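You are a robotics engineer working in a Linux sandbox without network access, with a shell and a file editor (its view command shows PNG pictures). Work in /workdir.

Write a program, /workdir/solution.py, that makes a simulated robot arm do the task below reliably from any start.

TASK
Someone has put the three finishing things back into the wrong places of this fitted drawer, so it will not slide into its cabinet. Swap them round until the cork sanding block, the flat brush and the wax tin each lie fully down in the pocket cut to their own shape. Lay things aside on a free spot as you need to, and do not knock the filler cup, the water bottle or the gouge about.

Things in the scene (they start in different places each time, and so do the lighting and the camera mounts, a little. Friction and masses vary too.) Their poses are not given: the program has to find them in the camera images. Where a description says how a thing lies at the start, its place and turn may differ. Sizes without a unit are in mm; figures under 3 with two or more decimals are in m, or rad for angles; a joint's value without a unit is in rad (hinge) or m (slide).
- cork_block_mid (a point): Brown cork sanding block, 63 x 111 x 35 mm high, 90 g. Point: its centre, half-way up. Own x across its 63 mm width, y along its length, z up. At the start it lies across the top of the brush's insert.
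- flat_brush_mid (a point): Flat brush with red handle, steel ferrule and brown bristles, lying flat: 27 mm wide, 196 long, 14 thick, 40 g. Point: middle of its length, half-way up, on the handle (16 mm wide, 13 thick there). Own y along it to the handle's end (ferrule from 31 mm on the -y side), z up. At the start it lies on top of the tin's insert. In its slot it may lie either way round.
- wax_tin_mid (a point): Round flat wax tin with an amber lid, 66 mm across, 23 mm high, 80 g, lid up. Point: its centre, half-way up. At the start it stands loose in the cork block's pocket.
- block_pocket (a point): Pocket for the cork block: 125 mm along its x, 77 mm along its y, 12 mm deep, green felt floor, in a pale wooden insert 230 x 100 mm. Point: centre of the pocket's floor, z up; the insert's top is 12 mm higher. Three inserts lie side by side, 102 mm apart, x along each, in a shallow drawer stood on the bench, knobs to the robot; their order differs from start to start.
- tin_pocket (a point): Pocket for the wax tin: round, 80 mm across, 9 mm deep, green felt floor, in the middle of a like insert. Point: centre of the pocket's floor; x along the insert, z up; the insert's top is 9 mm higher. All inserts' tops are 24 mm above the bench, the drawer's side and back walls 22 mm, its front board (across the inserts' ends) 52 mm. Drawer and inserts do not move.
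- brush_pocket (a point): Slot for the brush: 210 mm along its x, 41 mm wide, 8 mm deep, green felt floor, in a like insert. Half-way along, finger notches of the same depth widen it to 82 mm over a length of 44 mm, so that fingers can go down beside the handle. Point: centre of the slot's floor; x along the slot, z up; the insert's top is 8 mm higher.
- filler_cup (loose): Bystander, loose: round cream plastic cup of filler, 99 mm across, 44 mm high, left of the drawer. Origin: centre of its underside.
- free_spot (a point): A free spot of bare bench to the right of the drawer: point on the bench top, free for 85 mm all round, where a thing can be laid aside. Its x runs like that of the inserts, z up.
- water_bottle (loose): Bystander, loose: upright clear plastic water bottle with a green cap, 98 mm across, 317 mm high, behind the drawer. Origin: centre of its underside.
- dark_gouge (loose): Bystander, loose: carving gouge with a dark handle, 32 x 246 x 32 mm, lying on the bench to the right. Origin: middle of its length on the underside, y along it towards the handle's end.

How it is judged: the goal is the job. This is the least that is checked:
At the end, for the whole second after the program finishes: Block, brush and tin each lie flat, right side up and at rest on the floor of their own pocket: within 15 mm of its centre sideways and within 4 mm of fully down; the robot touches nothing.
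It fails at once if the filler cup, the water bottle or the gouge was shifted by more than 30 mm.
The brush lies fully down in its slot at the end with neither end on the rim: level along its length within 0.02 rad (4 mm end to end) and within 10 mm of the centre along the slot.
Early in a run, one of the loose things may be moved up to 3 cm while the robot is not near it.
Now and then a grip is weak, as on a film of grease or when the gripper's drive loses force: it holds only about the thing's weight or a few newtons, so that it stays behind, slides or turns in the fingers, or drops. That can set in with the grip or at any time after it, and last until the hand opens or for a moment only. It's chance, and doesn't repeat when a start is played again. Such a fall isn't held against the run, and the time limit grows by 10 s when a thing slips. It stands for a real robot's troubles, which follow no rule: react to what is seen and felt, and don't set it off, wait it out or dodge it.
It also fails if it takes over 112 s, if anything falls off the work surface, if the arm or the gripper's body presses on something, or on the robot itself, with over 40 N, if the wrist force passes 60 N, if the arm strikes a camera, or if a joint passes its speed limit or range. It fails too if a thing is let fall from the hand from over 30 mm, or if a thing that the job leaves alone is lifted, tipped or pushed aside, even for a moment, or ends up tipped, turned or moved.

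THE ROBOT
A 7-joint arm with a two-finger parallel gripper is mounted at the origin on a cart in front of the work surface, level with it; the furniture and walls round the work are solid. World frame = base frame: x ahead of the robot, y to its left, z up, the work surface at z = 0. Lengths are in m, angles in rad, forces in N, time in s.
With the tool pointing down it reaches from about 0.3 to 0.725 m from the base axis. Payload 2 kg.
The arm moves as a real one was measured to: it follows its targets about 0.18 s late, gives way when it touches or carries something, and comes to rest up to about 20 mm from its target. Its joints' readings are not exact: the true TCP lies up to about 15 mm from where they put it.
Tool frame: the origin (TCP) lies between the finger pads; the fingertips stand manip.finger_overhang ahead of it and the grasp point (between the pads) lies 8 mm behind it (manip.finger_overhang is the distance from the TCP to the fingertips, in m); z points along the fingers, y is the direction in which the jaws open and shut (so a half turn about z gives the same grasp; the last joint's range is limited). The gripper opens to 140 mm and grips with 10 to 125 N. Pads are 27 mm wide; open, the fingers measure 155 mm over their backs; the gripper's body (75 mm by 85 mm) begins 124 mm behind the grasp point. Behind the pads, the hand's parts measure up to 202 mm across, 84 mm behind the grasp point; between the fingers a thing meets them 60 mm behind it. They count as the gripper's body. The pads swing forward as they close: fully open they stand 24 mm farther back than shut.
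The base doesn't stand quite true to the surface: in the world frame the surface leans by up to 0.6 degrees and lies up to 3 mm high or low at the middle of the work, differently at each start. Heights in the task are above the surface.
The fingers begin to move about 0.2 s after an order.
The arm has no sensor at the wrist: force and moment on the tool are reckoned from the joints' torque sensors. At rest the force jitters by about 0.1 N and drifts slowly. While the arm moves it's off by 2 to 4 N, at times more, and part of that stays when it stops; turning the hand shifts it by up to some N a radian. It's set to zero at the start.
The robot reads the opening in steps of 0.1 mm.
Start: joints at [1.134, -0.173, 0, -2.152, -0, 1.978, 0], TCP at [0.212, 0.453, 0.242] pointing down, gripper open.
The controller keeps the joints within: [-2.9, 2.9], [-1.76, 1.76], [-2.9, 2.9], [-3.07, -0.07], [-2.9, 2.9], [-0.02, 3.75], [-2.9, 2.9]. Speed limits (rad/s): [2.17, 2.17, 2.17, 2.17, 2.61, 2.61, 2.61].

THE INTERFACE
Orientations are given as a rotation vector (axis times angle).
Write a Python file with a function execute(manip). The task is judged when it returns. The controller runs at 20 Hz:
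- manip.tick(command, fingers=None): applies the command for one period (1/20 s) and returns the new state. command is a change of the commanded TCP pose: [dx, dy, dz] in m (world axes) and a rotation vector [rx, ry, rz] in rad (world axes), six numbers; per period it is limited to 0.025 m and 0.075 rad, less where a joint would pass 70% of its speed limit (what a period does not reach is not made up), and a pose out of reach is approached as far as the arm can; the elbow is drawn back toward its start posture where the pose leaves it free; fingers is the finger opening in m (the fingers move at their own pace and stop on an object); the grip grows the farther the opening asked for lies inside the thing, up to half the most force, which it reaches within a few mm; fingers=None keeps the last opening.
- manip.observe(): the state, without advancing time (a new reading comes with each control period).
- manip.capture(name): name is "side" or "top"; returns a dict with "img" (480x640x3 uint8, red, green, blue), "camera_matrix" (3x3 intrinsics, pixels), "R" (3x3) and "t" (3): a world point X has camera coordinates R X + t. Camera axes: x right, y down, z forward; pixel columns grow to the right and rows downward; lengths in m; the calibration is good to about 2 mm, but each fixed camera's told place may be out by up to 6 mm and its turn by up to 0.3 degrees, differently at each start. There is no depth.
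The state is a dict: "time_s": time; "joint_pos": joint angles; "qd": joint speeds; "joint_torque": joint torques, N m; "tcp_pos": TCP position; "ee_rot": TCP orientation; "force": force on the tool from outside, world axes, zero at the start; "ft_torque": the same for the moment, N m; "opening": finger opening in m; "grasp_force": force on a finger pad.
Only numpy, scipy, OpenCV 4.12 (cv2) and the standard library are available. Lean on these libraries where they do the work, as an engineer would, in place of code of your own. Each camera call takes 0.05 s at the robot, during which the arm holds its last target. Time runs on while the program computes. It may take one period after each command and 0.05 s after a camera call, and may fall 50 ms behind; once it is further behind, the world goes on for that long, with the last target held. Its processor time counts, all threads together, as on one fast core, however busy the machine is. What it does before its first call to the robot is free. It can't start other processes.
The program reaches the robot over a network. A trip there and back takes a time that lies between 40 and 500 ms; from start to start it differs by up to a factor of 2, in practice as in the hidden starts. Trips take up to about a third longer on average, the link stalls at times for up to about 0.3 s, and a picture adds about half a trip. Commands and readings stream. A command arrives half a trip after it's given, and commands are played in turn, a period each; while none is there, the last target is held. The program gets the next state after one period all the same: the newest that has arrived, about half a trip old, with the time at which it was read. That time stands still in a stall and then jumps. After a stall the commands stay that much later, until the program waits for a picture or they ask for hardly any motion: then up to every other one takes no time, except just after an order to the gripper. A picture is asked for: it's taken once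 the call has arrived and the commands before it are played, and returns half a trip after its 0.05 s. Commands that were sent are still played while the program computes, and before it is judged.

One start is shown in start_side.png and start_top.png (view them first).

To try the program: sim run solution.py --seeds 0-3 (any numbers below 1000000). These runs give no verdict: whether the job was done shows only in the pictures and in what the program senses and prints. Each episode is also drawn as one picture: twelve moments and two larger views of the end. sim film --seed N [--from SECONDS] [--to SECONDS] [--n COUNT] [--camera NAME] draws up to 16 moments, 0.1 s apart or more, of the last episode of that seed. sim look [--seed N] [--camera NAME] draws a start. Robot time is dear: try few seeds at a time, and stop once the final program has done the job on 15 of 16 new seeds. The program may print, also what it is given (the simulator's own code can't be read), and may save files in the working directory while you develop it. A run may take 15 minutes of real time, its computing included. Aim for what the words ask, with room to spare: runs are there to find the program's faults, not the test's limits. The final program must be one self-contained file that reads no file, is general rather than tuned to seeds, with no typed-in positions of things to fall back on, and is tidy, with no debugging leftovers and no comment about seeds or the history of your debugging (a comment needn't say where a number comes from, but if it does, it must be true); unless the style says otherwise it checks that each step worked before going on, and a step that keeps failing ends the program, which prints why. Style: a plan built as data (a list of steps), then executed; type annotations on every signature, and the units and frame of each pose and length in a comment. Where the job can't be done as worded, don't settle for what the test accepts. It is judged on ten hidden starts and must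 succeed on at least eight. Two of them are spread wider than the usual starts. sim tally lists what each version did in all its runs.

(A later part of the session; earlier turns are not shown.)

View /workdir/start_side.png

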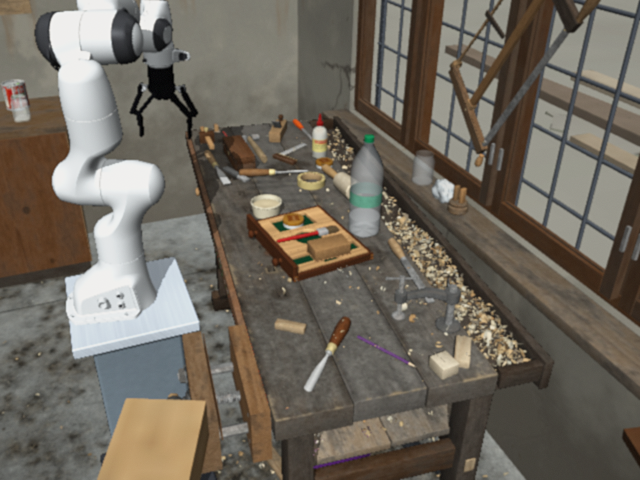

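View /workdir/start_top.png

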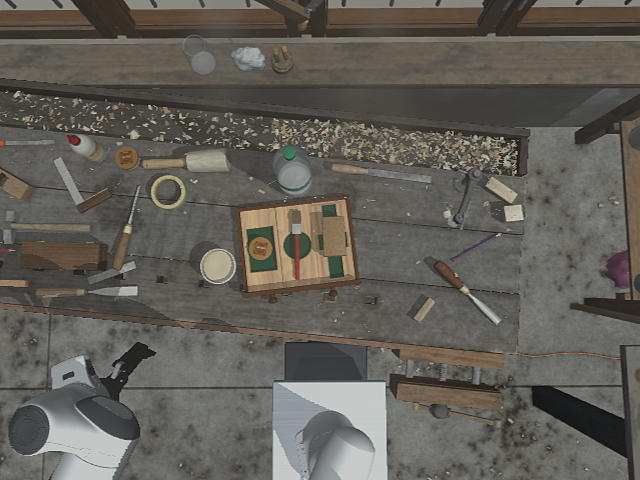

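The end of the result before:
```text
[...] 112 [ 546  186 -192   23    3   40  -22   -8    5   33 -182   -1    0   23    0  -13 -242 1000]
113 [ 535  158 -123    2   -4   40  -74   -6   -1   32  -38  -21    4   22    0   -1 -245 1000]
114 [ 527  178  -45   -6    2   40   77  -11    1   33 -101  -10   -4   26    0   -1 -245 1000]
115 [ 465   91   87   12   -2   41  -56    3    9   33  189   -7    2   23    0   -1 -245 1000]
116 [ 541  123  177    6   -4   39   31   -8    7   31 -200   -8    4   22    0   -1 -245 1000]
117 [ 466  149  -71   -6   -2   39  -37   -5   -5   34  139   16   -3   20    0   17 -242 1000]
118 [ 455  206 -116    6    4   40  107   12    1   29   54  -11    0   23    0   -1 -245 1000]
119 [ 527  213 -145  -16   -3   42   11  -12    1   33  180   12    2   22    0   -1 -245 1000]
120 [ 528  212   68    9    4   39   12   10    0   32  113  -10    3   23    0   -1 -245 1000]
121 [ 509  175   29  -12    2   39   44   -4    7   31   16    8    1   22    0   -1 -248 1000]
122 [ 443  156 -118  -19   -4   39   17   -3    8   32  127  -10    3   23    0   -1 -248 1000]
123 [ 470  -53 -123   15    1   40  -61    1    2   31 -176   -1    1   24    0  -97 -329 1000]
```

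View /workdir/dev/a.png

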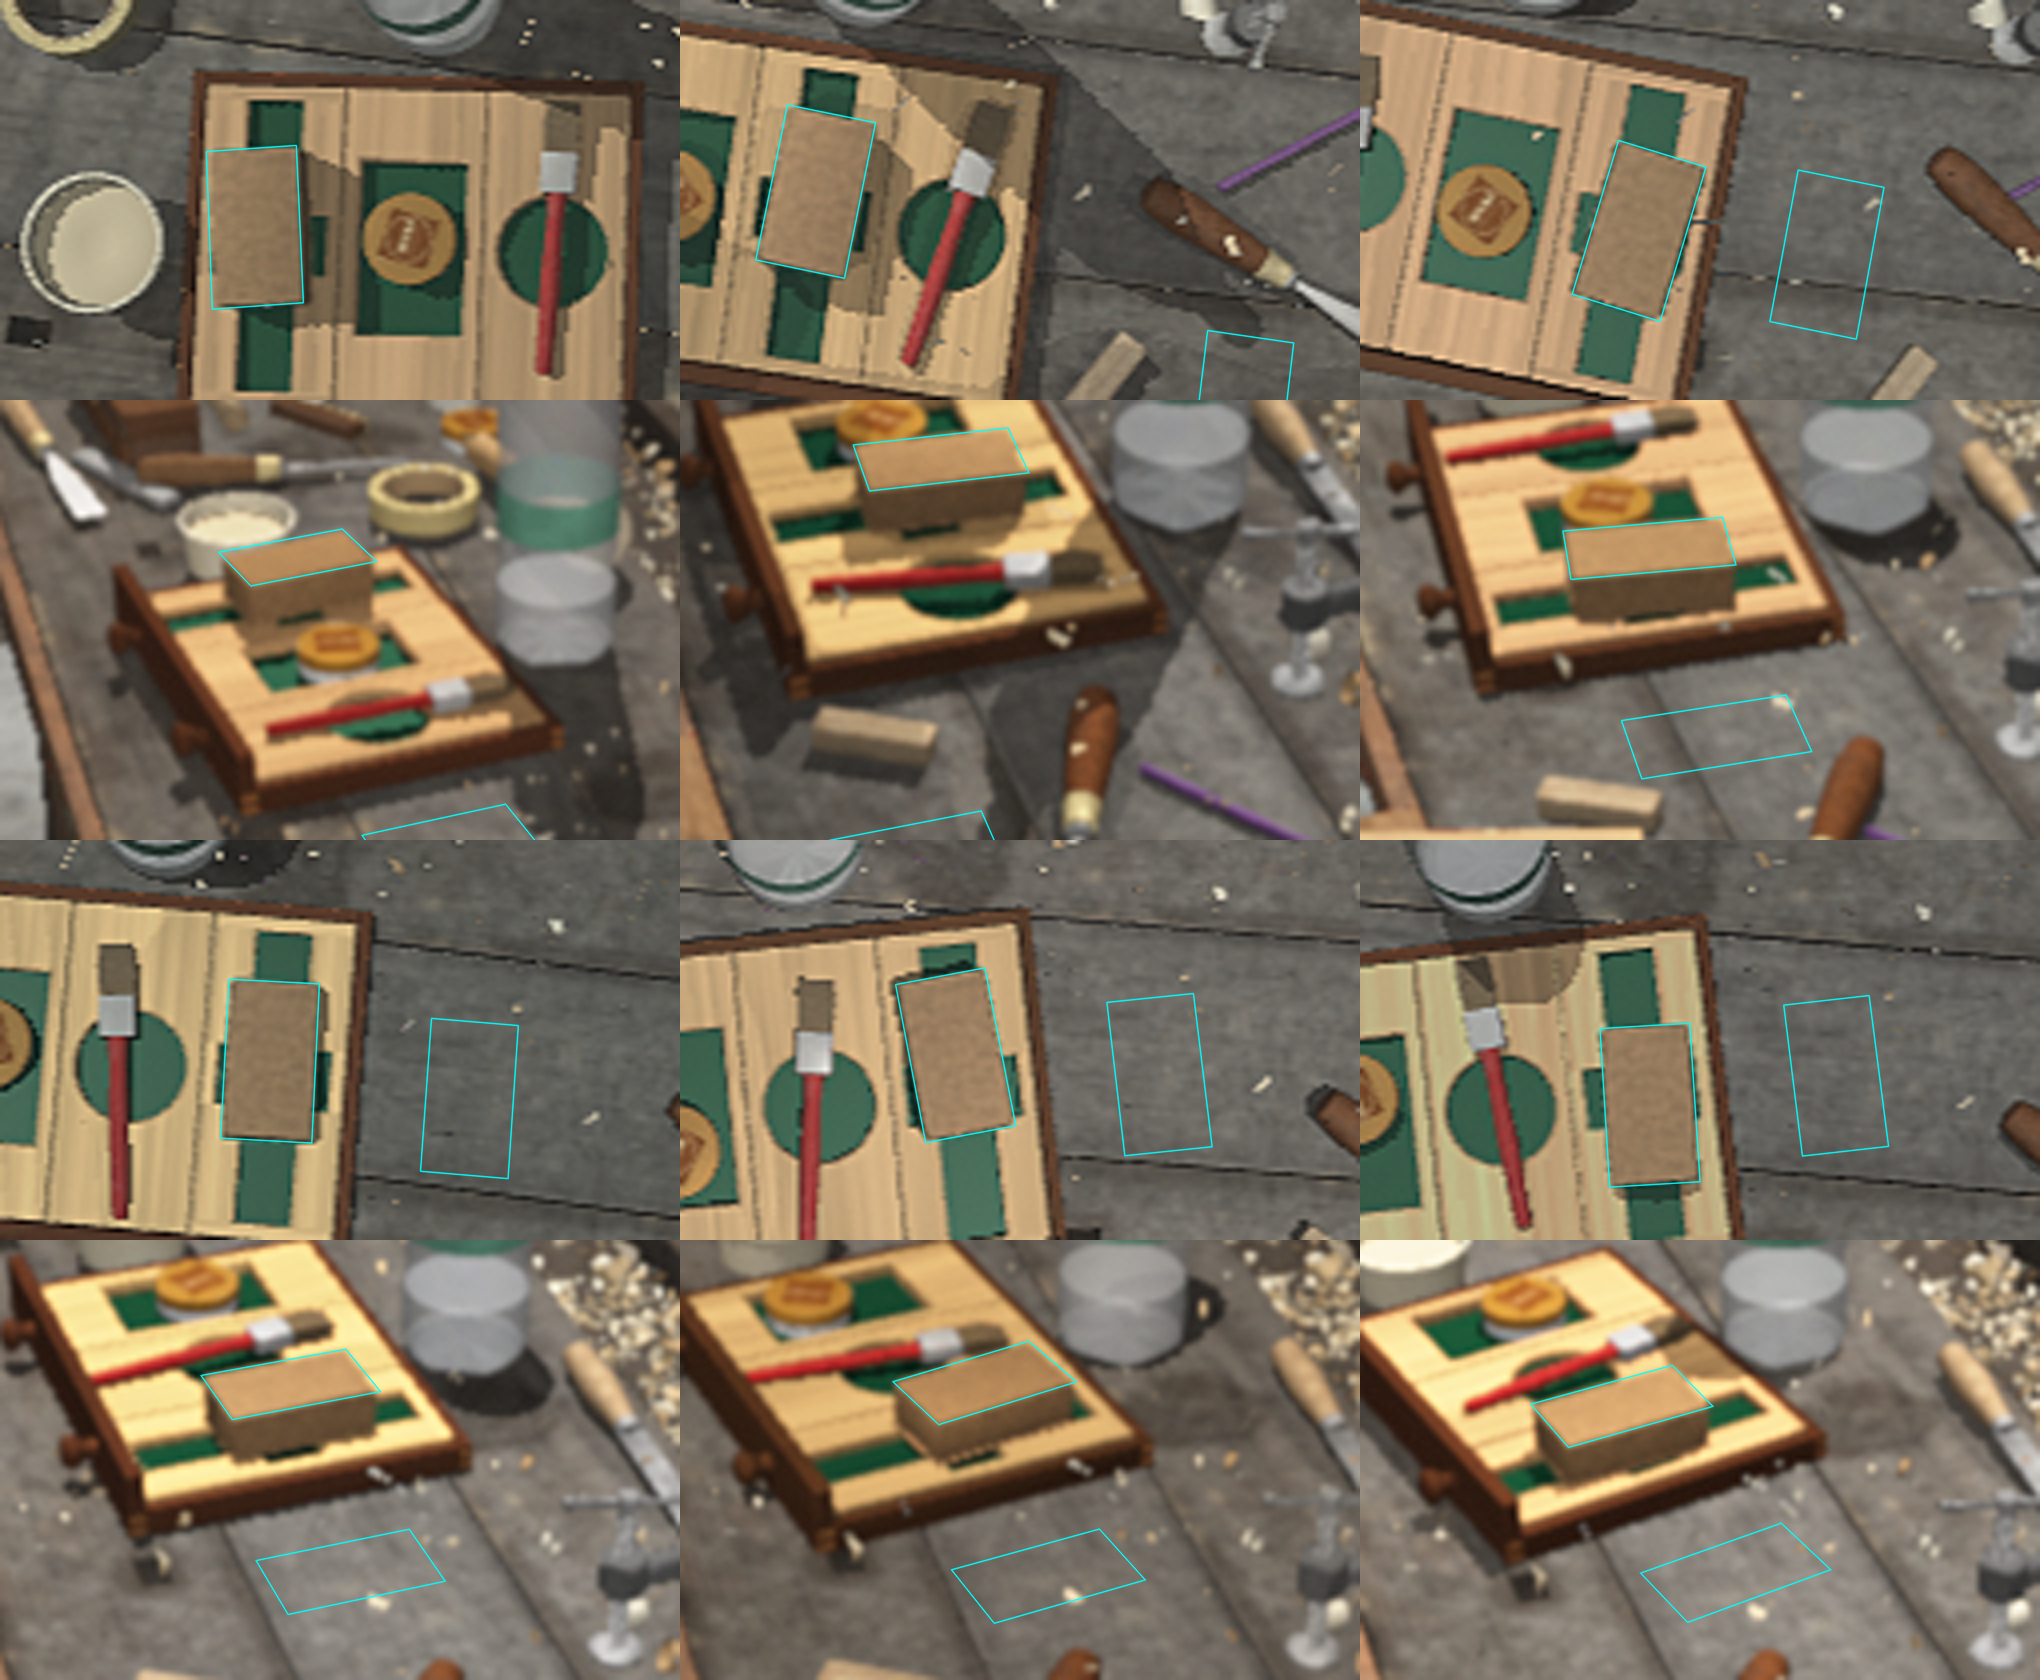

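```bash
cd /workdir; cat dev/ed.py - <<'E' | python3 -
R('''        highest = max([INSERT_TOP] + [summit(*item) for item in others.items() if overlap(path, footprint(*item))])
''','''        highest = max(self.height_over(path, thing), INSERT_TOP, BENCH_CLUTTER * np.any(np.abs(path) > DRAWER_HALF))
''')
B("    def floor_under","    def choose_hold",'''    def height_over(self, area: Array, thing: Thing) -> float:
        """Height (m) of the tallest known obstacle in an area (m, drawer frame), `thing` apart."""
        if overlap(area, FRONT_BOARD):
            floor = FRONT_BOARD_TOP
        elif clearance(area, rectangle(*NOTCHES) + [0, self.lanes[BRUSH]]) > 0:
            floor = INSERT_TOP - BRUSH.depth
        else:
            floor = INSERT_TOP * overlap(area, rectangle(*2 * DRAWER_HALF))
        return max([floor] + [summit(other, pose) for other, pose in self.poses.items()
                              if other is not thing and overlap(area, footprint(other, pose))])

''')
R("self.floor_under(","self.height_over(")
R('''def rotation(pose''','''FRONT_BOARD = rectangle(0.012, 0.34) + [-0.125, 0]  # outline, drawer frame
FRONT_BOARD_TOP = 0.052
BENCH_CLUTTER = 0.032  # height of the gouge, which may lie on the way to a free spot


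def rotation(pose''')
R('''            sunk = above < -0.0045 and support == INSERT_TOP  # partly into a pocket
            if above < 0.0045 and not sunk:
''','''            sunk = above < -0.0045 and support == INSERT_TOP  # partly into a pocket
            propped = above > 0.0045 and self.height_over(footprint(thing, pose), thing) > max(support, INSERT_TOP * (support > 0))
            if not sunk and not propped:
''')
R('''        """Inside its pocket's walls and down; where it is very near a wall, touch must agree."""''','''        """Whether a thing is within its pocket's walls and down, by sight and by touch."""''')
R('''        low = pose[2] < self.pocket_pose(thing)[2] + 0.007
        return low and gap > (-0.001 if self.felt_down.get(thing) else 0.0015)
''','''        seen_down, felt_down = pose[2] < self.pocket_pose(thing)[2] + 0.005, self.felt_down.get(thing, False)
        if gap > 0.0015:
            return seen_down or felt_down
        return gap > -0.001 and seen_down and felt_down
''')
W()
E
cat solution.py; awk 'length>120' solution.py
```

```text
"""Swap a cork block, a brush and a wax tin into their own pockets of a fitted drawer.

Both cameras are registered on the drawer, and the arm's joint offsets are calibrated by
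showing them its fingertips. Then PLAN is worked off: look, carry out the first step whose
goal does not hold, look again. A slip or a bad landing thus leads to another try from
wherever the thing has come to lie.
"""

from __future__ import annotations

import itertools
from collections import Counter, deque
from dataclasses import dataclass, field
from functools import partial
from typing import Any, Callable

import cv2
import numpy as np
from scipy.optimize import least_squares
from scipy.spatial.transform import Rotation

Array = np.ndarray
Colour = Callable[[Array], Array]  # RGB values (..., 3) -> membership 0..1 (...)

# ---------------------------------------------------------------- geometry
# Lengths in m, angles in rad. Frames:
#   base:   the robot's, as its joint readings give it.
#   drawer: origin on the bench under the middle pocket, x along the inserts and away
#           from the knobs, y to the left, z up. All seeing and planning is done in it.
#   own:    a thing's; origin at its centre, x along its length, z up.
# A pose is the array [x, y, z, yaw, pitch, roll].

INSERT_TOP = 0.024  # above the bench
INSERT_PITCH = 0.102  # between neighbouring inserts, drawer y
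INSERTS_HALF = np.array([0.115, 0.152])  # half size of the three inserts, drawer x, y
NOTCHES = np.array([0.044, 0.082])  # size of the finger notches in the brush's slot, drawer x, y
FINGER = np.array([0.027, 0.0075])  # width and thickness of a finger's end
FINGER_ROOMS = (0.011, 0.005)  # m between each open pad and the thing: as a rule, and in a tight place
DRAWER_HALF = np.array([0.128, 0.162])  # the same over the drawer's walls


def rectangle(length: float, width: float) -> Array:
    """Corners (m) of a centred rectangle, anticlockwise, length along x."""
    return np.array([[1, 1], [-1, 1], [-1, -1], [1, -1]]) * [length / 2, width / 2]


def circle(diameter: float) -> Array:
    """Points (m) round a centred circle, anticlockwise."""
    angle = np.linspace(0, 2 * np.pi, 32, endpoint=False)
    return np.c_[np.cos(angle), np.sin(angle)] * diameter / 2


def prism(outline: Array, *heights: float) -> Array:
    """3-D corners (m) of an outline repeated at the given heights."""
    return np.vstack([np.c_[outline, np.full(len(outline), z)] for z in heights])


FRONT_BOARD = rectangle(0.012, 0.34) + [-0.125, 0]  # outline, drawer frame
FRONT_BOARD_TOP = 0.052
BENCH_CLUTTER = 0.032  # height of the gouge, which may lie on the way to a free spot


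def rotation(pose: Array) -> Rotation:
    return Rotation.from_euler("ZYX", pose[3:])


def transform(pose: Array, points: Array) -> Array:
    """Points (m) of a body's own frame in the frame its pose is given in."""
    return rotation(pose).apply(points) + pose[:3]


def wrap(angle: float, period: float) -> float:
    return (angle + period / 2) % period - period / 2


@dataclass(frozen=True, eq=False)
class Thing:
    """A thing and its pocket. Lengths in m, outlines in the own frame."""

    name: str
    outline: Array
    height: float
    pocket: Array
    depth: float  # of the pocket
    width: float  # between the jaws
    tip_height: float  # fingertips above the thing's underside in the grip
    holds: tuple[tuple[float, float], ...]  # where it can be taken: own x and yaw, best first


BLOCK = Thing("block", rectangle(0.111, 0.063), 0.035, rectangle(0.125, 0.077), 0.012, 0.063, 0.017,
              tuple((x, 0.0) for x in (0.0, -0.02, 0.02, -0.035, 0.035)))
BRUSH = Thing("brush", rectangle(0.196, 0.027), 0.014, rectangle(0.210, 0.041), 0.008, 0.016, 0.002,
              tuple((x, 0.0) for x in (0.0, 0.012, -0.015, -0.03, -0.045)))
TIN = Thing("tin", circle(0.066), 0.023, circle(0.080), 0.009, 0.066, 0.011,
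            tuple((0.0, yaw) for yaw in (0.0, 0.5, -0.5, 1.0, -1.0, 1.5)))
THINGS = (BLOCK, BRUSH, TIN)

# The parts that are looked for: corners (m) of convex bodies in the own frame.
BLOCK_TOP = prism(BLOCK.outline, BLOCK.height / 2)
TIN_LID = prism(TIN.outline, TIN.height / 2, TIN.height / 2 - 0.002)
FERRULE_START = 0.031
BRUSH_HANDLE = np.array(
    [[x, half * np.cos(a), 0.8 * half * np.sin(a)]
     for x, half in ((FERRULE_START, 0.008), (0.0, 0.008), (-0.098, 0.006))
     for a in np.arange(8) * np.pi / 4]
)
# The ends of the shut fingers; origin at the fingertips, z towards the wrist.
FINGER_ENDS = np.vstack([prism(rectangle(0.027, 0.011), 0.0015), prism(rectangle(0.027, 0.016), 0.035)])


class StepFailed(Exception):
    """A step did not do what it should; the message says why."""


# ---------------------------------------------------------------- colours


def ramp(value: Array, low: float, high: float) -> Array:
    """0 at `low`, 1 at `high`, clipped."""
    return np.clip((value - low) / (high - low), 0, 1)


def ratios(rgb: Array) -> tuple[Array, Array]:
    """Green / red and blue / green, which shade leaves much as they are."""
    return (rgb[..., 1] + 2) / (rgb[..., 0] + 2), (rgb[..., 2] + 2) / (rgb[..., 1] + 2)


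def felt(rgb: Array) -> Array:
    gr, bg = ratios(rgb)
    return ramp(gr, 1.12, 1.35) * ramp(bg, 1.05, 0.92)


def red(rgb: Array) -> Array:
    gr, bg = ratios(rgb)
    return ramp(gr, 0.58, 0.44) * ramp(bg, 0.68, 0.85)


def amber(rgb: Array) -> Array:
    gr, bg = ratios(rgb)
    return ramp(bg, 0.68, 0.58) * ramp(gr, 0.58, 0.66) * ramp(gr, 0.92, 0.85)


def lit_amber(rgb: Array) -> Array:
    """The top of the tin's lid, without its darker skirt."""
    return amber(rgb) * ramp(rgb[..., 0], 90, 150)


def tan(rgb: Array) -> Array:
    """Cork and pale wood, which differ only in brightness."""
    gr, bg = ratios(rgb)
    return ramp(gr, 0.66, 0.73) * ramp(gr, 1.2, 1.1) * ramp(bg, 0.87, 0.82) * ramp(bg, 0.52, 0.6)


def grey(rgb: Array) -> Array:
    return ramp(np.ptp(rgb, axis=-1) / (rgb.max(axis=-1) + 10), 0.24, 0.14)


def black(level: float) -> Colour:
    """The gripper, given the brightness it has in the picture."""
    return lambda rgb: ramp(rgb.max(axis=-1), level + 45, level + 10)


def bright(rgb: Array) -> Array:
    return ramp(rgb[..., 1], 70, 150)


def alike(reference: Array) -> Colour:
    return lambda rgb: ramp(np.linalg.norm(rgb - reference, axis=-1) / np.linalg.norm(reference), 0.25, 0.1)


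# ---------------------------------------------------------------- pictures and outline fitting

FIXED = 1e-6  # the spread of a pose's number that a fit is not to change


@dataclass
class View:
    """A picture and the 3x4 matrix that projects points (m) of some frame into it."""

    image: Array
    projection: Array
    oblique: bool  # the side camera

    def project(self, points: Array) -> Array:
        uvw = points @ self.projection[:, :3].T + self.projection[:, 3]
        return uvw[..., :2] / uvw[..., 2:]

    def sample(self, pixels: Array) -> Array:
        """Colours at a 2-D array of pixel positions."""
        return cv2.remap(self.image, pixels.astype(np.float32), None, cv2.INTER_LINEAR,
                         borderMode=cv2.BORDER_REPLICATE)

    def position(self) -> Array:
        return -np.linalg.solve(self.projection[:, :3], self.projection[:, 3])


@dataclass
class Grid:
    """Square cells on a level plane: rows run along x, columns along y (m)."""

    low: tuple[float, float]
    high: tuple[float, float]
    cell: float

    def points(self) -> Array:
        axes = [np.arange(a, b, self.cell) for a, b in zip(self.low, self.high)]
        return np.stack(np.meshgrid(*axes, indexing="ij"), axis=-1)

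    def picture(self, view: View, z: float) -> Array:
        xy = self.points()
        return view.sample(view.project(np.dstack([xy, np.full(xy.shape[:2], z)])))

    def stencil(self, outlines: list[Array], yaw: float, radius: float) -> Array:
        """Filled outlines, turned by yaw, in the middle of a square of this grid's cells."""
        half = int(radius / self.cell)
        mask = np.zeros((2 * half + 1, 2 * half + 1), np.uint8)
        for outline in outlines:
            cells = transform(np.array([0, 0, 0, yaw, 0, 0]), prism(outline, 0))[:, 1::-1] / self.cell
            cv2.fillConvexPoly(mask, np.round((cells + half) * 16).astype(np.int32), 255, cv2.LINE_AA, 4)
        return mask.astype(np.float32) / 255

    def peak(self, score: Array) -> tuple[float, Array]:
        """The highest score and where (m) it is."""
        cell = np.unravel_index(np.argmax(score), score.shape)
        return float(score[cell]), np.array(self.low) + np.array(cell) * self.cell


def correlate(image: Array, kernel: Array) -> Array:
    return cv2.filter2D(image.astype(np.float32), -1, kernel, borderType=cv2.BORDER_CONSTANT)


@dataclass
class Outline:
    """Points (m, own frame) on the edge of a coloured part as one view shows it."""

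    view: View
    colour: Colour
    points: Array
    normals: Array  # outward, in the picture
    shift: Array = field(default_factory=lambda: np.zeros(2))  # pixels; where to start looking

    def keep(self, chosen: Array) -> Outline:
        return Outline(self.view, self.colour, self.points[chosen], self.normals[chosen], self.shift)

    def snap(self, pose: Array, reach_u: int, reach_v: int) -> Outline:
        """Start from the shift in the picture at which the colour best fills the outline."""
        shifts = np.mgrid[-reach_u:reach_u + 1, -reach_v:reach_v + 1].reshape(2, -1).T
        pixels = self.view.project(transform(pose, self.points)) + shifts[:, None]
        inside, outside = (self.colour(self.view.sample(pixels + d * self.normals)) for d in (-1.5, 1.5))
        weight = 1 / np.sum(self.normals @ self.normals.T > 0.7, axis=1)  # short sides count as much as long ones
        self.shift = shifts[np.argmax((inside - outside) @ weight / weight.sum() - 0.005 * np.hypot(*shifts.T))]
        return self

    def edges(self, pose: Array, reach: float) -> tuple[Array, Array]:
        """Pixel of the part's edge near each point, and whether one was found."""
        step, flank = 0.25, 6  # pixels; steps from an edge to its clean colours
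        along = np.arange(-reach - flank * step, reach + flank * step + step / 2, step)
        start = self.view.project(transform(pose, self.points)) + self.shift
        rgb = self.view.sample(start[:, None] + along[:, None] * self.normals[:, None])
        member = self.colour(rgb)
        leaves = np.clip(member[:, :-2 * flank] - member[:, 2 * flank:], 0, 0.5) * 2
        slope = np.linalg.norm(rgb[:, flank + 3:3 - flank] - rgb[:, flank - 3:-3 - flank], axis=-1)
        strength = slope * leaves
        best = strength.max(axis=1)
        near = np.abs(np.arange(strength.shape[1]) - strength.argmax(axis=1)[:, None]) <= 4
        weight = np.clip(strength - 0.7 * best[:, None], 0, None) * near + 1e-9
        offset = weight @ along[flank:-flank] / weight.sum(axis=1)
        return start + offset[:, None] * self.normals, (best > 12) & (np.abs(offset) < reach - step)


def silhouette(view: View, colour: Colour, corners: Array, pose: Array) -> Outline:
    """The outline of a convex part, with a point about every 1.5 pixels."""
    pixels = view.project(transform(pose, corners))
    hull = cv2.convexHull(pixels.astype(np.float32), returnPoints=False).ravel()
    points, normals = [], []
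    for a, b in zip(hull, np.roll(hull, -1)):
        du, dv = pixels[b] - pixels[a]
        length = np.hypot(du, dv)
        count = round(length / 1.5)
        for share in (np.arange(count) + 0.5) / max(count, 1):
            points.append(corners[a] + share * (corners[b] - corners[a]))
            normals.append([dv / length, -du / length])
    return Outline(view, colour, np.array(points), np.array(normals))


def fit(outlines: list[Outline], guess: Array, spread: list[float], reach: float = 2.5) -> tuple[Array, list[float]]:
    """The pose that lays the outlines on the pictures' edges, and each one's share of hits.

    `spread` is how far (m, rad) each number of the pose may plausibly be from the guess.
    """
    scale = np.array(spread)

    def misses(change: Array, found: list[tuple[Array, Array]]) -> list[Array]:
        pose = guess + change * scale
        turn = rotation(pose).as_matrix()
        return [np.sum((o.view.project(o.points[ok] @ turn.T + pose[:3]) - pixels[ok]) * o.normals[ok], axis=1)
                for o, (pixels, ok) in zip(outlines, found)]

    change = np.zeros(6)
    for within in (reach, 2.0, 1.5):
        found = [o.edges(guess + change * scale, within) for o in outlines]
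        change = least_squares(lambda c: np.concatenate([*misses(c, found), 0.5 * c]), change,
                               loss="soft_l1", f_scale=0.3, max_nfev=8, ftol=1e-3).x
        outlines = [Outline(o.view, o.colour, o.points, o.normals) for o in outlines]
    hits = [np.sum(np.abs(m) < 0.8) / len(o.points) for o, m in zip(outlines, misses(change, found))]
    return guess + change * scale, hits


# ---------------------------------------------------------------- the drawer


def pocket_outlines(lanes: dict[Thing, float]) -> dict[Thing, Array]:
    """Each pocket's outline (m, drawer frame), given its insert's drawer y."""
    return {thing: thing.pocket + [0, y] for thing, y in lanes.items()}


def search_drawer(top: View) -> tuple[Array, dict[Thing, float]]:
    """Rough pose of the drawer (top view's frame) and each insert's drawer y, from the felt."""
    grid = Grid((0.2, -0.5), (0.9, 0.6), 0.005)
    green = felt(grid.picture(top, INSERT_TOP))

    def match(order: tuple[Thing, ...], yaw: float) -> tuple[float, Array, dict[Thing, float]]:
        lanes = dict(zip(order, (INSERT_PITCH, 0.0, -INSERT_PITCH)))
        pockets = grid.stencil(list(pocket_outlines(lanes).values()), yaw, 0.2)
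        score, xy = grid.peak(correlate(green, 3 * pockets - 2 * grid.stencil([rectangle(*2 * INSERTS_HALF)], yaw, 0.2)))
        return score, np.r_[xy, 0, yaw, 0, 0], lanes

    tries = itertools.product(itertools.permutations(THINGS), np.arange(-0.6, 0.61, 0.05))
    return max(itertools.starmap(match, tries), key=lambda found: found[0])[1:]


def fit_drawer(view: View, guess: Array, lanes: dict[Thing, float]) -> Array:
    """The drawer's pose (view's frame), from the inserts' outer edge and the felt."""
    eye = rotation(guess).inv().apply(view.position() - guess[:3])
    rim = silhouette(view, bright, prism(rectangle(*2 * INSERTS_HALF), INSERT_TOP), guess)
    outlines = [rim.keep(rim.points[:, 0] > 0.03 - INSERTS_HALF[0])]  # the front board may hide the rest
    for thing, pocket in pocket_outlines(lanes).items():
        # Felt ends at the rim where the pocket's wall faces away, else at the foot of the wall.
        for z, sign in ((INSERT_TOP, 1), (INSERT_TOP - thing.depth, -1)):
            edge = silhouette(view, felt, prism(pocket, z), guess)
            world = transform(guess, edge.points)
            to_eye = view.project(transform(guess, edge.points + 0.01 * (eye - edge.points) * [1, 1, 0])) - view.project(world)
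< truncated lines 343-777 >
...     self.poses: dict[Thing, Array] = {}  # of the things seen at the last look
        self.poor_looks = 0  # looks in a row that missed a thing
        self.felt_down: dict[Thing, bool] = {}  # whether a thing last touched down at its full depth
        self.failed_holds: dict[Thing, list[tuple[int, float]]] = {thing: [] for thing in THINGS}
        self.landing: tuple[Grip, Reading] | None = None  # a clean release not yet looked at

    def view(self, name: str) -> View:
        shot = self.manip.capture(name)
        projection = shot["camera_matrix"] @ np.c_[shot["R"], shot["t"]] @ self.frames[name]
        return View(shot["img"].astype(np.float32), projection, name == "side")

    # -- calibrating and looking

    def calibrate(self) -> None:
        """Show the shut fingers to the cameras, until the sightings agree with each other."""
        arm = self.arm
        arm.fingers = 0.0
        for x in (0.0, 0.025, -0.025):  # each try has another background
            arm.calibration.evidence.clear()
            for y, leaning in CALIBRATION_STOPS:
                self.show_fingers(x, y, leaning)
            if len(arm.calibration.evidence) >= 5 and arm.calibration.worst_miss() < 6:
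                return
            print("the sightings of the fingertips are too few or disagree")
        raise StepFailed("the hand could not be calibrated")

    def show_fingers(self, x: float, y: float, leaning: bool) -> None:
        """Sight the fingertips over x, y (m). The top camera sees them only if the hand leans back."""
        arm, eye, pitch = self.arm, self.top.position(), 0.0
        if leaning:
            # Leaning back close to the base would fold the arm onto itself.
            x += np.clip(0.5 - np.linalg.norm(arm.origin + arm.turn.apply([x, y, 0])), 0, 0.12)
            pitch = -CALIBRATION_LEAN - (x - eye[0]) / eye[2]
        arm.move(np.array([x, y, CALIBRATION_HEIGHT, 0, pitch, 0]), watch=arm.guard)
        arm.wait(arm.lag + 0.2)
        for name in ("side", "top") if leaning else ("side",):
            view = self.view(name)
            arm.read(self.manip.observe())
            try:
                arm.calibration.add_sighting(arm.reading, view, find_fingertips(view, arm.pose))
            except StepFailed as why:
                print(f"{name} camera: {why}")
        arm.recalibrate()

    def look(self) -> None:
        """Draw the arm back out of the cameras' way and find the things."""
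        arm = self.arm
        x = np.clip(arm.origin[0] - 0.21, 0.2, 0.33)  # base frame, like y
        y = max(np.sqrt(0.35**2 - x**2), (arm.origin + arm.turn.apply(arm.goal[:3]))[1])
        y += 0.08 * (self.poor_looks % 3)  # moves the arm's shadow
        arm.move(np.r_[arm.turn.inv().apply([x, y, 0.14] - arm.origin), 0, 0, 0], watch=arm.guard)
        arm.wait(0.1)
        side, self.top = self.view("side"), self.view("top")
        self.poses = {}
        for thing in THINGS:
            try:
                self.poses[thing] = locate(thing, self.top, side, self.lanes)
            except StepFailed as why:
                print(why)
        self.poor_looks = 0 if len(self.poses) == len(THINGS) else self.poor_looks + 1
        if self.landing and self.landing[0].thing in self.poses:
            arm.calibration.add_landing(*self.landing, self.poses[self.landing[0].thing])
            arm.recalibrate()
        self.landing = None

    # -- judging what was seen

    def pocket_pose(self, thing: Thing) -> Array:
        return np.array([0, self.lanes[thing], INSERT_TOP - thing.depth + thing.height / 2, 0, 0, 0])

    def is_seated(self, thing: Thing) -> bool:
        """Whether a thing is within its pocket's walls and down, by sight and by touch."""
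        if thing not in self.poses:
            return False
        pose = self.poses[thing]
        gap = clearance(footprint(thing, pose), pocket_outlines(self.lanes)[thing])
        seen_down, felt_down = pose[2] < self.pocket_pose(thing)[2] + 0.005, self.felt_down.get(thing, False)
        if gap > 0.0015:
            return seen_down or felt_down
        return gap > -0.001 and seen_down and felt_down

    def obstacle_for(self, thing: Thing) -> Thing | None:
        """Another thing that lies on this one or in its pocket."""
        for other, pose in self.poses.items():
            if other is thing or self.is_seated(other):
                continue
            covered = footprint(other, pose)
            own = self.poses.get(thing)
            if own is None:  # unseen, so perhaps under whatever lies loose on the drawer
                on_it = support_height(other, pose, self.lanes) == INSERT_TOP
            else:
                on_it = pose[2] > own[2] and overlap(covered, footprint(thing, own))
            if on_it or overlap(covered, pocket_outlines(self.lanes)[thing]):
                return other
        return None

    # -- handling

    def transfer(self, thing: Thing, aside: bool) -> None:
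        """Take a thing to its pocket or to a free spot; the hand ends up open and clear."""
        if thing not in self.poses:
            raise StepFailed(f"the {thing.name} cannot be found")
        arm = self.arm
        others = {other: pose for other, pose in self.poses.items() if other is not thing}
        target = self.pocket_pose(thing)
        if aside:
            spot = find_free_spot(self.top, thing, [footprint(*item) for item in others.items()])
            target = np.r_[spot, thing.height / 2, 0, 0, 0]
        path = np.vstack([footprint(thing, self.poses[thing]), footprint(thing, target)])
        highest = max(self.height_over(path, thing), INSERT_TOP, BENCH_CLUTTER * np.any(np.abs(path) > DRAWER_HALF))
        self.felt_down[thing] = False
        try:
            grip = self.grasp(thing)
            # Where the hand has to be for the thing to be at its target; the jaws centre it in y.
            hand = target[:3] + grip.offset(grip.reading.corrected(arm.calibration.errors), grip.seen) * [1, 0, 1]
            self.carry(thing, hand[:2], hand[2] + highest + HEADROOM - (target[2] - thing.height / 2))
            self.felt_down[thing] = self.put_down(thing, hand[2])
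            if self.felt_down[thing]:
                self.landing = (grip, arm.reading)
        finally:
            self.let_go(thing)

    def resting_pose(self, thing: Thing) -> Array:
        """A thing's seen pose, with height and tilt put right where it just lies flat."""
        pose = self.poses[thing].copy()
        if np.hypot(*pose[4:]) < 0.12:
            support = support_height(thing, pose, self.lanes)
            above = pose[2] - thing.height / 2 - support
            sunk = above < -0.0045 and support == INSERT_TOP  # partly into a pocket
            propped = above > 0.0045 and self.height_over(footprint(thing, pose), thing) > max(support, INSERT_TOP * (support > 0))
            if not sunk and not propped:
                pose[2] -= above
            pose[4:] = 0
        return pose

    def height_over(self, area: Array, thing: Thing) -> float:
        """Height (m) of the tallest known obstacle in an area (m, drawer frame), `thing` apart."""
        if overlap(area, FRONT_BOARD):
            floor = FRONT_BOARD_TOP
        elif clearance(area, rectangle(*NOTCHES) + [0, self.lanes[BRUSH]]) > 0:
            floor = INSERT_TOP - BRUSH.depth
        else:
            floor = INSERT_TOP * overlap(area, rectangle(*2 * DRAWER_HALF))
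        return max([floor] + [summit(other, pose) for other, pose in self.poses.items()
                              if other is not thing and overlap(area, footprint(other, pose))])

    def choose_hold(self, thing: Thing, pose: Array) -> tuple[tuple[int, float], Array]:
        """The hold (its rank and finger room) that gets deepest, and the hand's pose for it."""

        def rate(hold: tuple[int, float]) -> tuple[float, tuple[int, float], Array]:
            (x, yaw), room = thing.holds[hold[0]], hold[1]
            turn = rotation(pose) * Rotation.from_euler("z", yaw)
            if abs(turn.as_euler("ZYX")[0]) > np.pi / 2:
                turn = turn * Rotation.from_euler("z", np.pi)
            tips = np.r_[transform(pose, np.array([x, 0, thing.tip_height - thing.height / 2])), turn.as_euler("ZYX")]
            raised = 0.0
            for side in (-1, 1):
                # What a finger sweeps as it closes, with a little to spare.
                area = rectangle(FINGER[0], room + FINGER[1] + 0.002) + [0, side * (thing.width + room + FINGER[1] + 0.002) / 2]
                area = transform(tips, prism(area, 0))
                raised = max(raised, self.height_over(area[:, :2], thing) + 0.0005 - area[:, 2].mean())
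            cost = raised + 0.0008 * hold[0] + 0.003 * (room < FINGER_ROOMS[0]) + 0.01 * self.failed_holds[thing].count(hold)
            return cost, hold, np.r_[transform(tips, np.array([0, 0, raised - pad_setback(thing.width)])), tips[3:]]

        return min(map(rate, itertools.product(range(len(thing.holds)), FINGER_ROOMS)), key=lambda rated: rated[0])[1:]

    def grasp(self, thing: Thing) -> Grip:
        """Come down round a thing and close on it across its width."""
        arm, pose = self.arm, self.resting_pose(thing)
        hold, grip = self.choose_hold(thing, pose)
        arm.fingers = thing.width + 2 * hold[1]
        hover_z = max(summit(*item) for item in self.poses.items()) + HEADROOM
        rise = max(hover_z - pad_setback(arm.fingers) - grip[2], 0.02)
        self.failed_holds[thing].append(hold)  # until the fingers are on the thing
        arm.move(np.r_[transform(grip, np.array([0, 0, rise])), grip[3:]], watch=arm.guard)
        arm.settle()
        if arm.creep(grip) and arm.pose[2] > grip[2] + 0.4 * (thing.height - thing.tip_height):
            raise StepFailed(f"the fingers met something above the {thing.name}")
        arm.wait(0.15)
        before = arm.reading.pose
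        arm.set_fingers(max(thing.width - 0.02, 0.0))
        if not -SQUEEZE < arm.state["opening"] - thing.width < 0.006:
            raise StepFailed(f"the fingers did not close on the {thing.name}")
        self.failed_holds[thing].clear()
        self.check_firm(thing)
        # Closing jolts the hand by a millimetre or two, part of it after the pads have met the thing.
        return Grip(thing, pose, Reading((before + arm.reading.pose) / 2, arm.reading.sensitivity))

    def is_held(self, thing: Thing) -> bool:
        return self.arm.state["opening"] > thing.width - SQUEEZE

    def check_held(self, thing: Thing) -> None:
        self.arm.guard()
        if not self.is_held(thing):
            raise StepFailed(f"the {thing.name} slipped out of the fingers")

    def check_firm(self, thing: Thing) -> None:
        self.check_held(thing)
        if self.arm.state["grasp_force"] < FIRM_GRIP:
            raise StepFailed(f"the grip on the {thing.name} is weak")

    def carry(self, thing: Thing, xy: Array, z: float) -> None:
        """Lift the hand to z and take it over xy (m), level and square to the drawer."""
        arm, watch = self.arm, partial(self.check_held, thing)
        z = max(z, arm.goal[2] + HEADROOM)
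        try:
            arm.move(np.r_[arm.goal[:2], z, arm.goal[3], 0, 0], speed=0.1, watch=watch)
            arm.wait(arm.lag)
            self.check_firm(thing)
            arm.move(np.r_[xy, z, 0, 0, 0], speed=0.2, watch=watch)
            arm.settle()
        except StepFailed:
            if self.is_held(thing):  # never let go in the air
                arm.wait(arm.lag + 0.2)
                arm.creep(at_height(arm.goal, -OVERTRAVEL), watch)
            raise

    def put_down(self, thing: Thing, z: float) -> bool:
        """Lower the held thing until it rests; True if the hand is then at about height z (m)."""
        arm = self.arm
        if not arm.creep(at_height(arm.goal, z - OVERTRAVEL), partial(self.check_held, thing)):
            raise StepFailed(f"the {thing.name} met nothing to rest on")
        return abs(arm.pose[2] - z) < thing.depth / 2

    def let_go(self, thing: Thing) -> None:
        """Open the fingers a little and rise clear of everything."""
        arm = self.arm
        arm.set_fingers(max(thing.width + 2 * FINGER_ROOMS[-1], arm.state["opening"]))
        arm.move(at_height(arm.goal, max(arm.goal[2] + 0.02, 0.08)), speed=0.15)


# ---------------------------------------------------------------- the plan


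@dataclass(frozen=True)
class Step:
    """Bring a thing into its pocket, or aside so that it is in no other's way."""

    thing: Thing
    aside: bool = False

    def __str__(self) -> str:
        return f"{self.thing.name} {'aside' if self.aside else 'into its pocket'}"

    def holds(self, place: Workplace) -> bool:
        if self.aside:
            waiting = [other for other in THINGS if not place.is_seated(other)]
            return self.thing in place.poses and all(place.obstacle_for(other) is not self.thing for other in waiting)
        return place.is_seated(self.thing)


PLAN = [Step(BLOCK, aside=True), Step(BRUSH), Step(TIN), Step(BLOCK)]
MAX_TRIES = 5


def next_step(place: Workplace) -> Step | None:
    """The first step of the plan that does not hold, or the removal of what obstructs it."""
    step = next((step for step in PLAN if not step.holds(place)), None)
    obstacle = place.obstacle_for(step.thing) if step and not step.aside else None
    return Step(obstacle, aside=place.obstacle_for(obstacle) is not None) if obstacle else step


def execute(manip: Any) -> None:
    cv2.setNumThreads(1)
    tries: Counter[Step] = Counter()
    try:
        place = Workplace(manip)
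        place.calibrate()
        place.look()
        while step := next_step(place):
            tries[step] += 1
            if tries[step] > MAX_TRIES:
                raise StepFailed(f"'{step}' failed {MAX_TRIES} times")
            print(f"{place.arm.state['time_s']:5.1f} s: {step}")
            try:
                place.transfer(step.thing, step.aside)
            except StepFailed as why:
                print(why)
            place.look()
        print("All three things lie in their pockets.")
    except StepFailed as why:
        print(f"Giving up: {why}.")
        score, xy = grid.peak(correlate(green, 3 * pockets - 2 * grid.stencil([rectangle(*2 * INSERTS_HALF)], yaw, 0.2)))
            to_eye = view.project(transform(guess, edge.points + 0.01 * (eye - edge.points) * [1, 1, 0])) - view.project(world)
        return np.r_[self.pose[:3] + change[:3], (Rotation.from_rotvec(change[3:]) * rotation(self.pose)).as_euler("ZYX")]
            propped = above > 0.0045 and self.height_over(footprint(thing, pose), thing) > max(support, INSERT_TOP * (support > 0))
                area = rectangle(FINGER[0], room + FINGER[1] + 0.002) + [0, side * (thing.width + room + FINGER[1] + 0.002) / 2]
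            cost = raised + 0.0008 * hold[0] + 0.003 * (room < FINGER_ROOMS[0]) + 0.01 * self.failed_holds[thing].count(hold)
```

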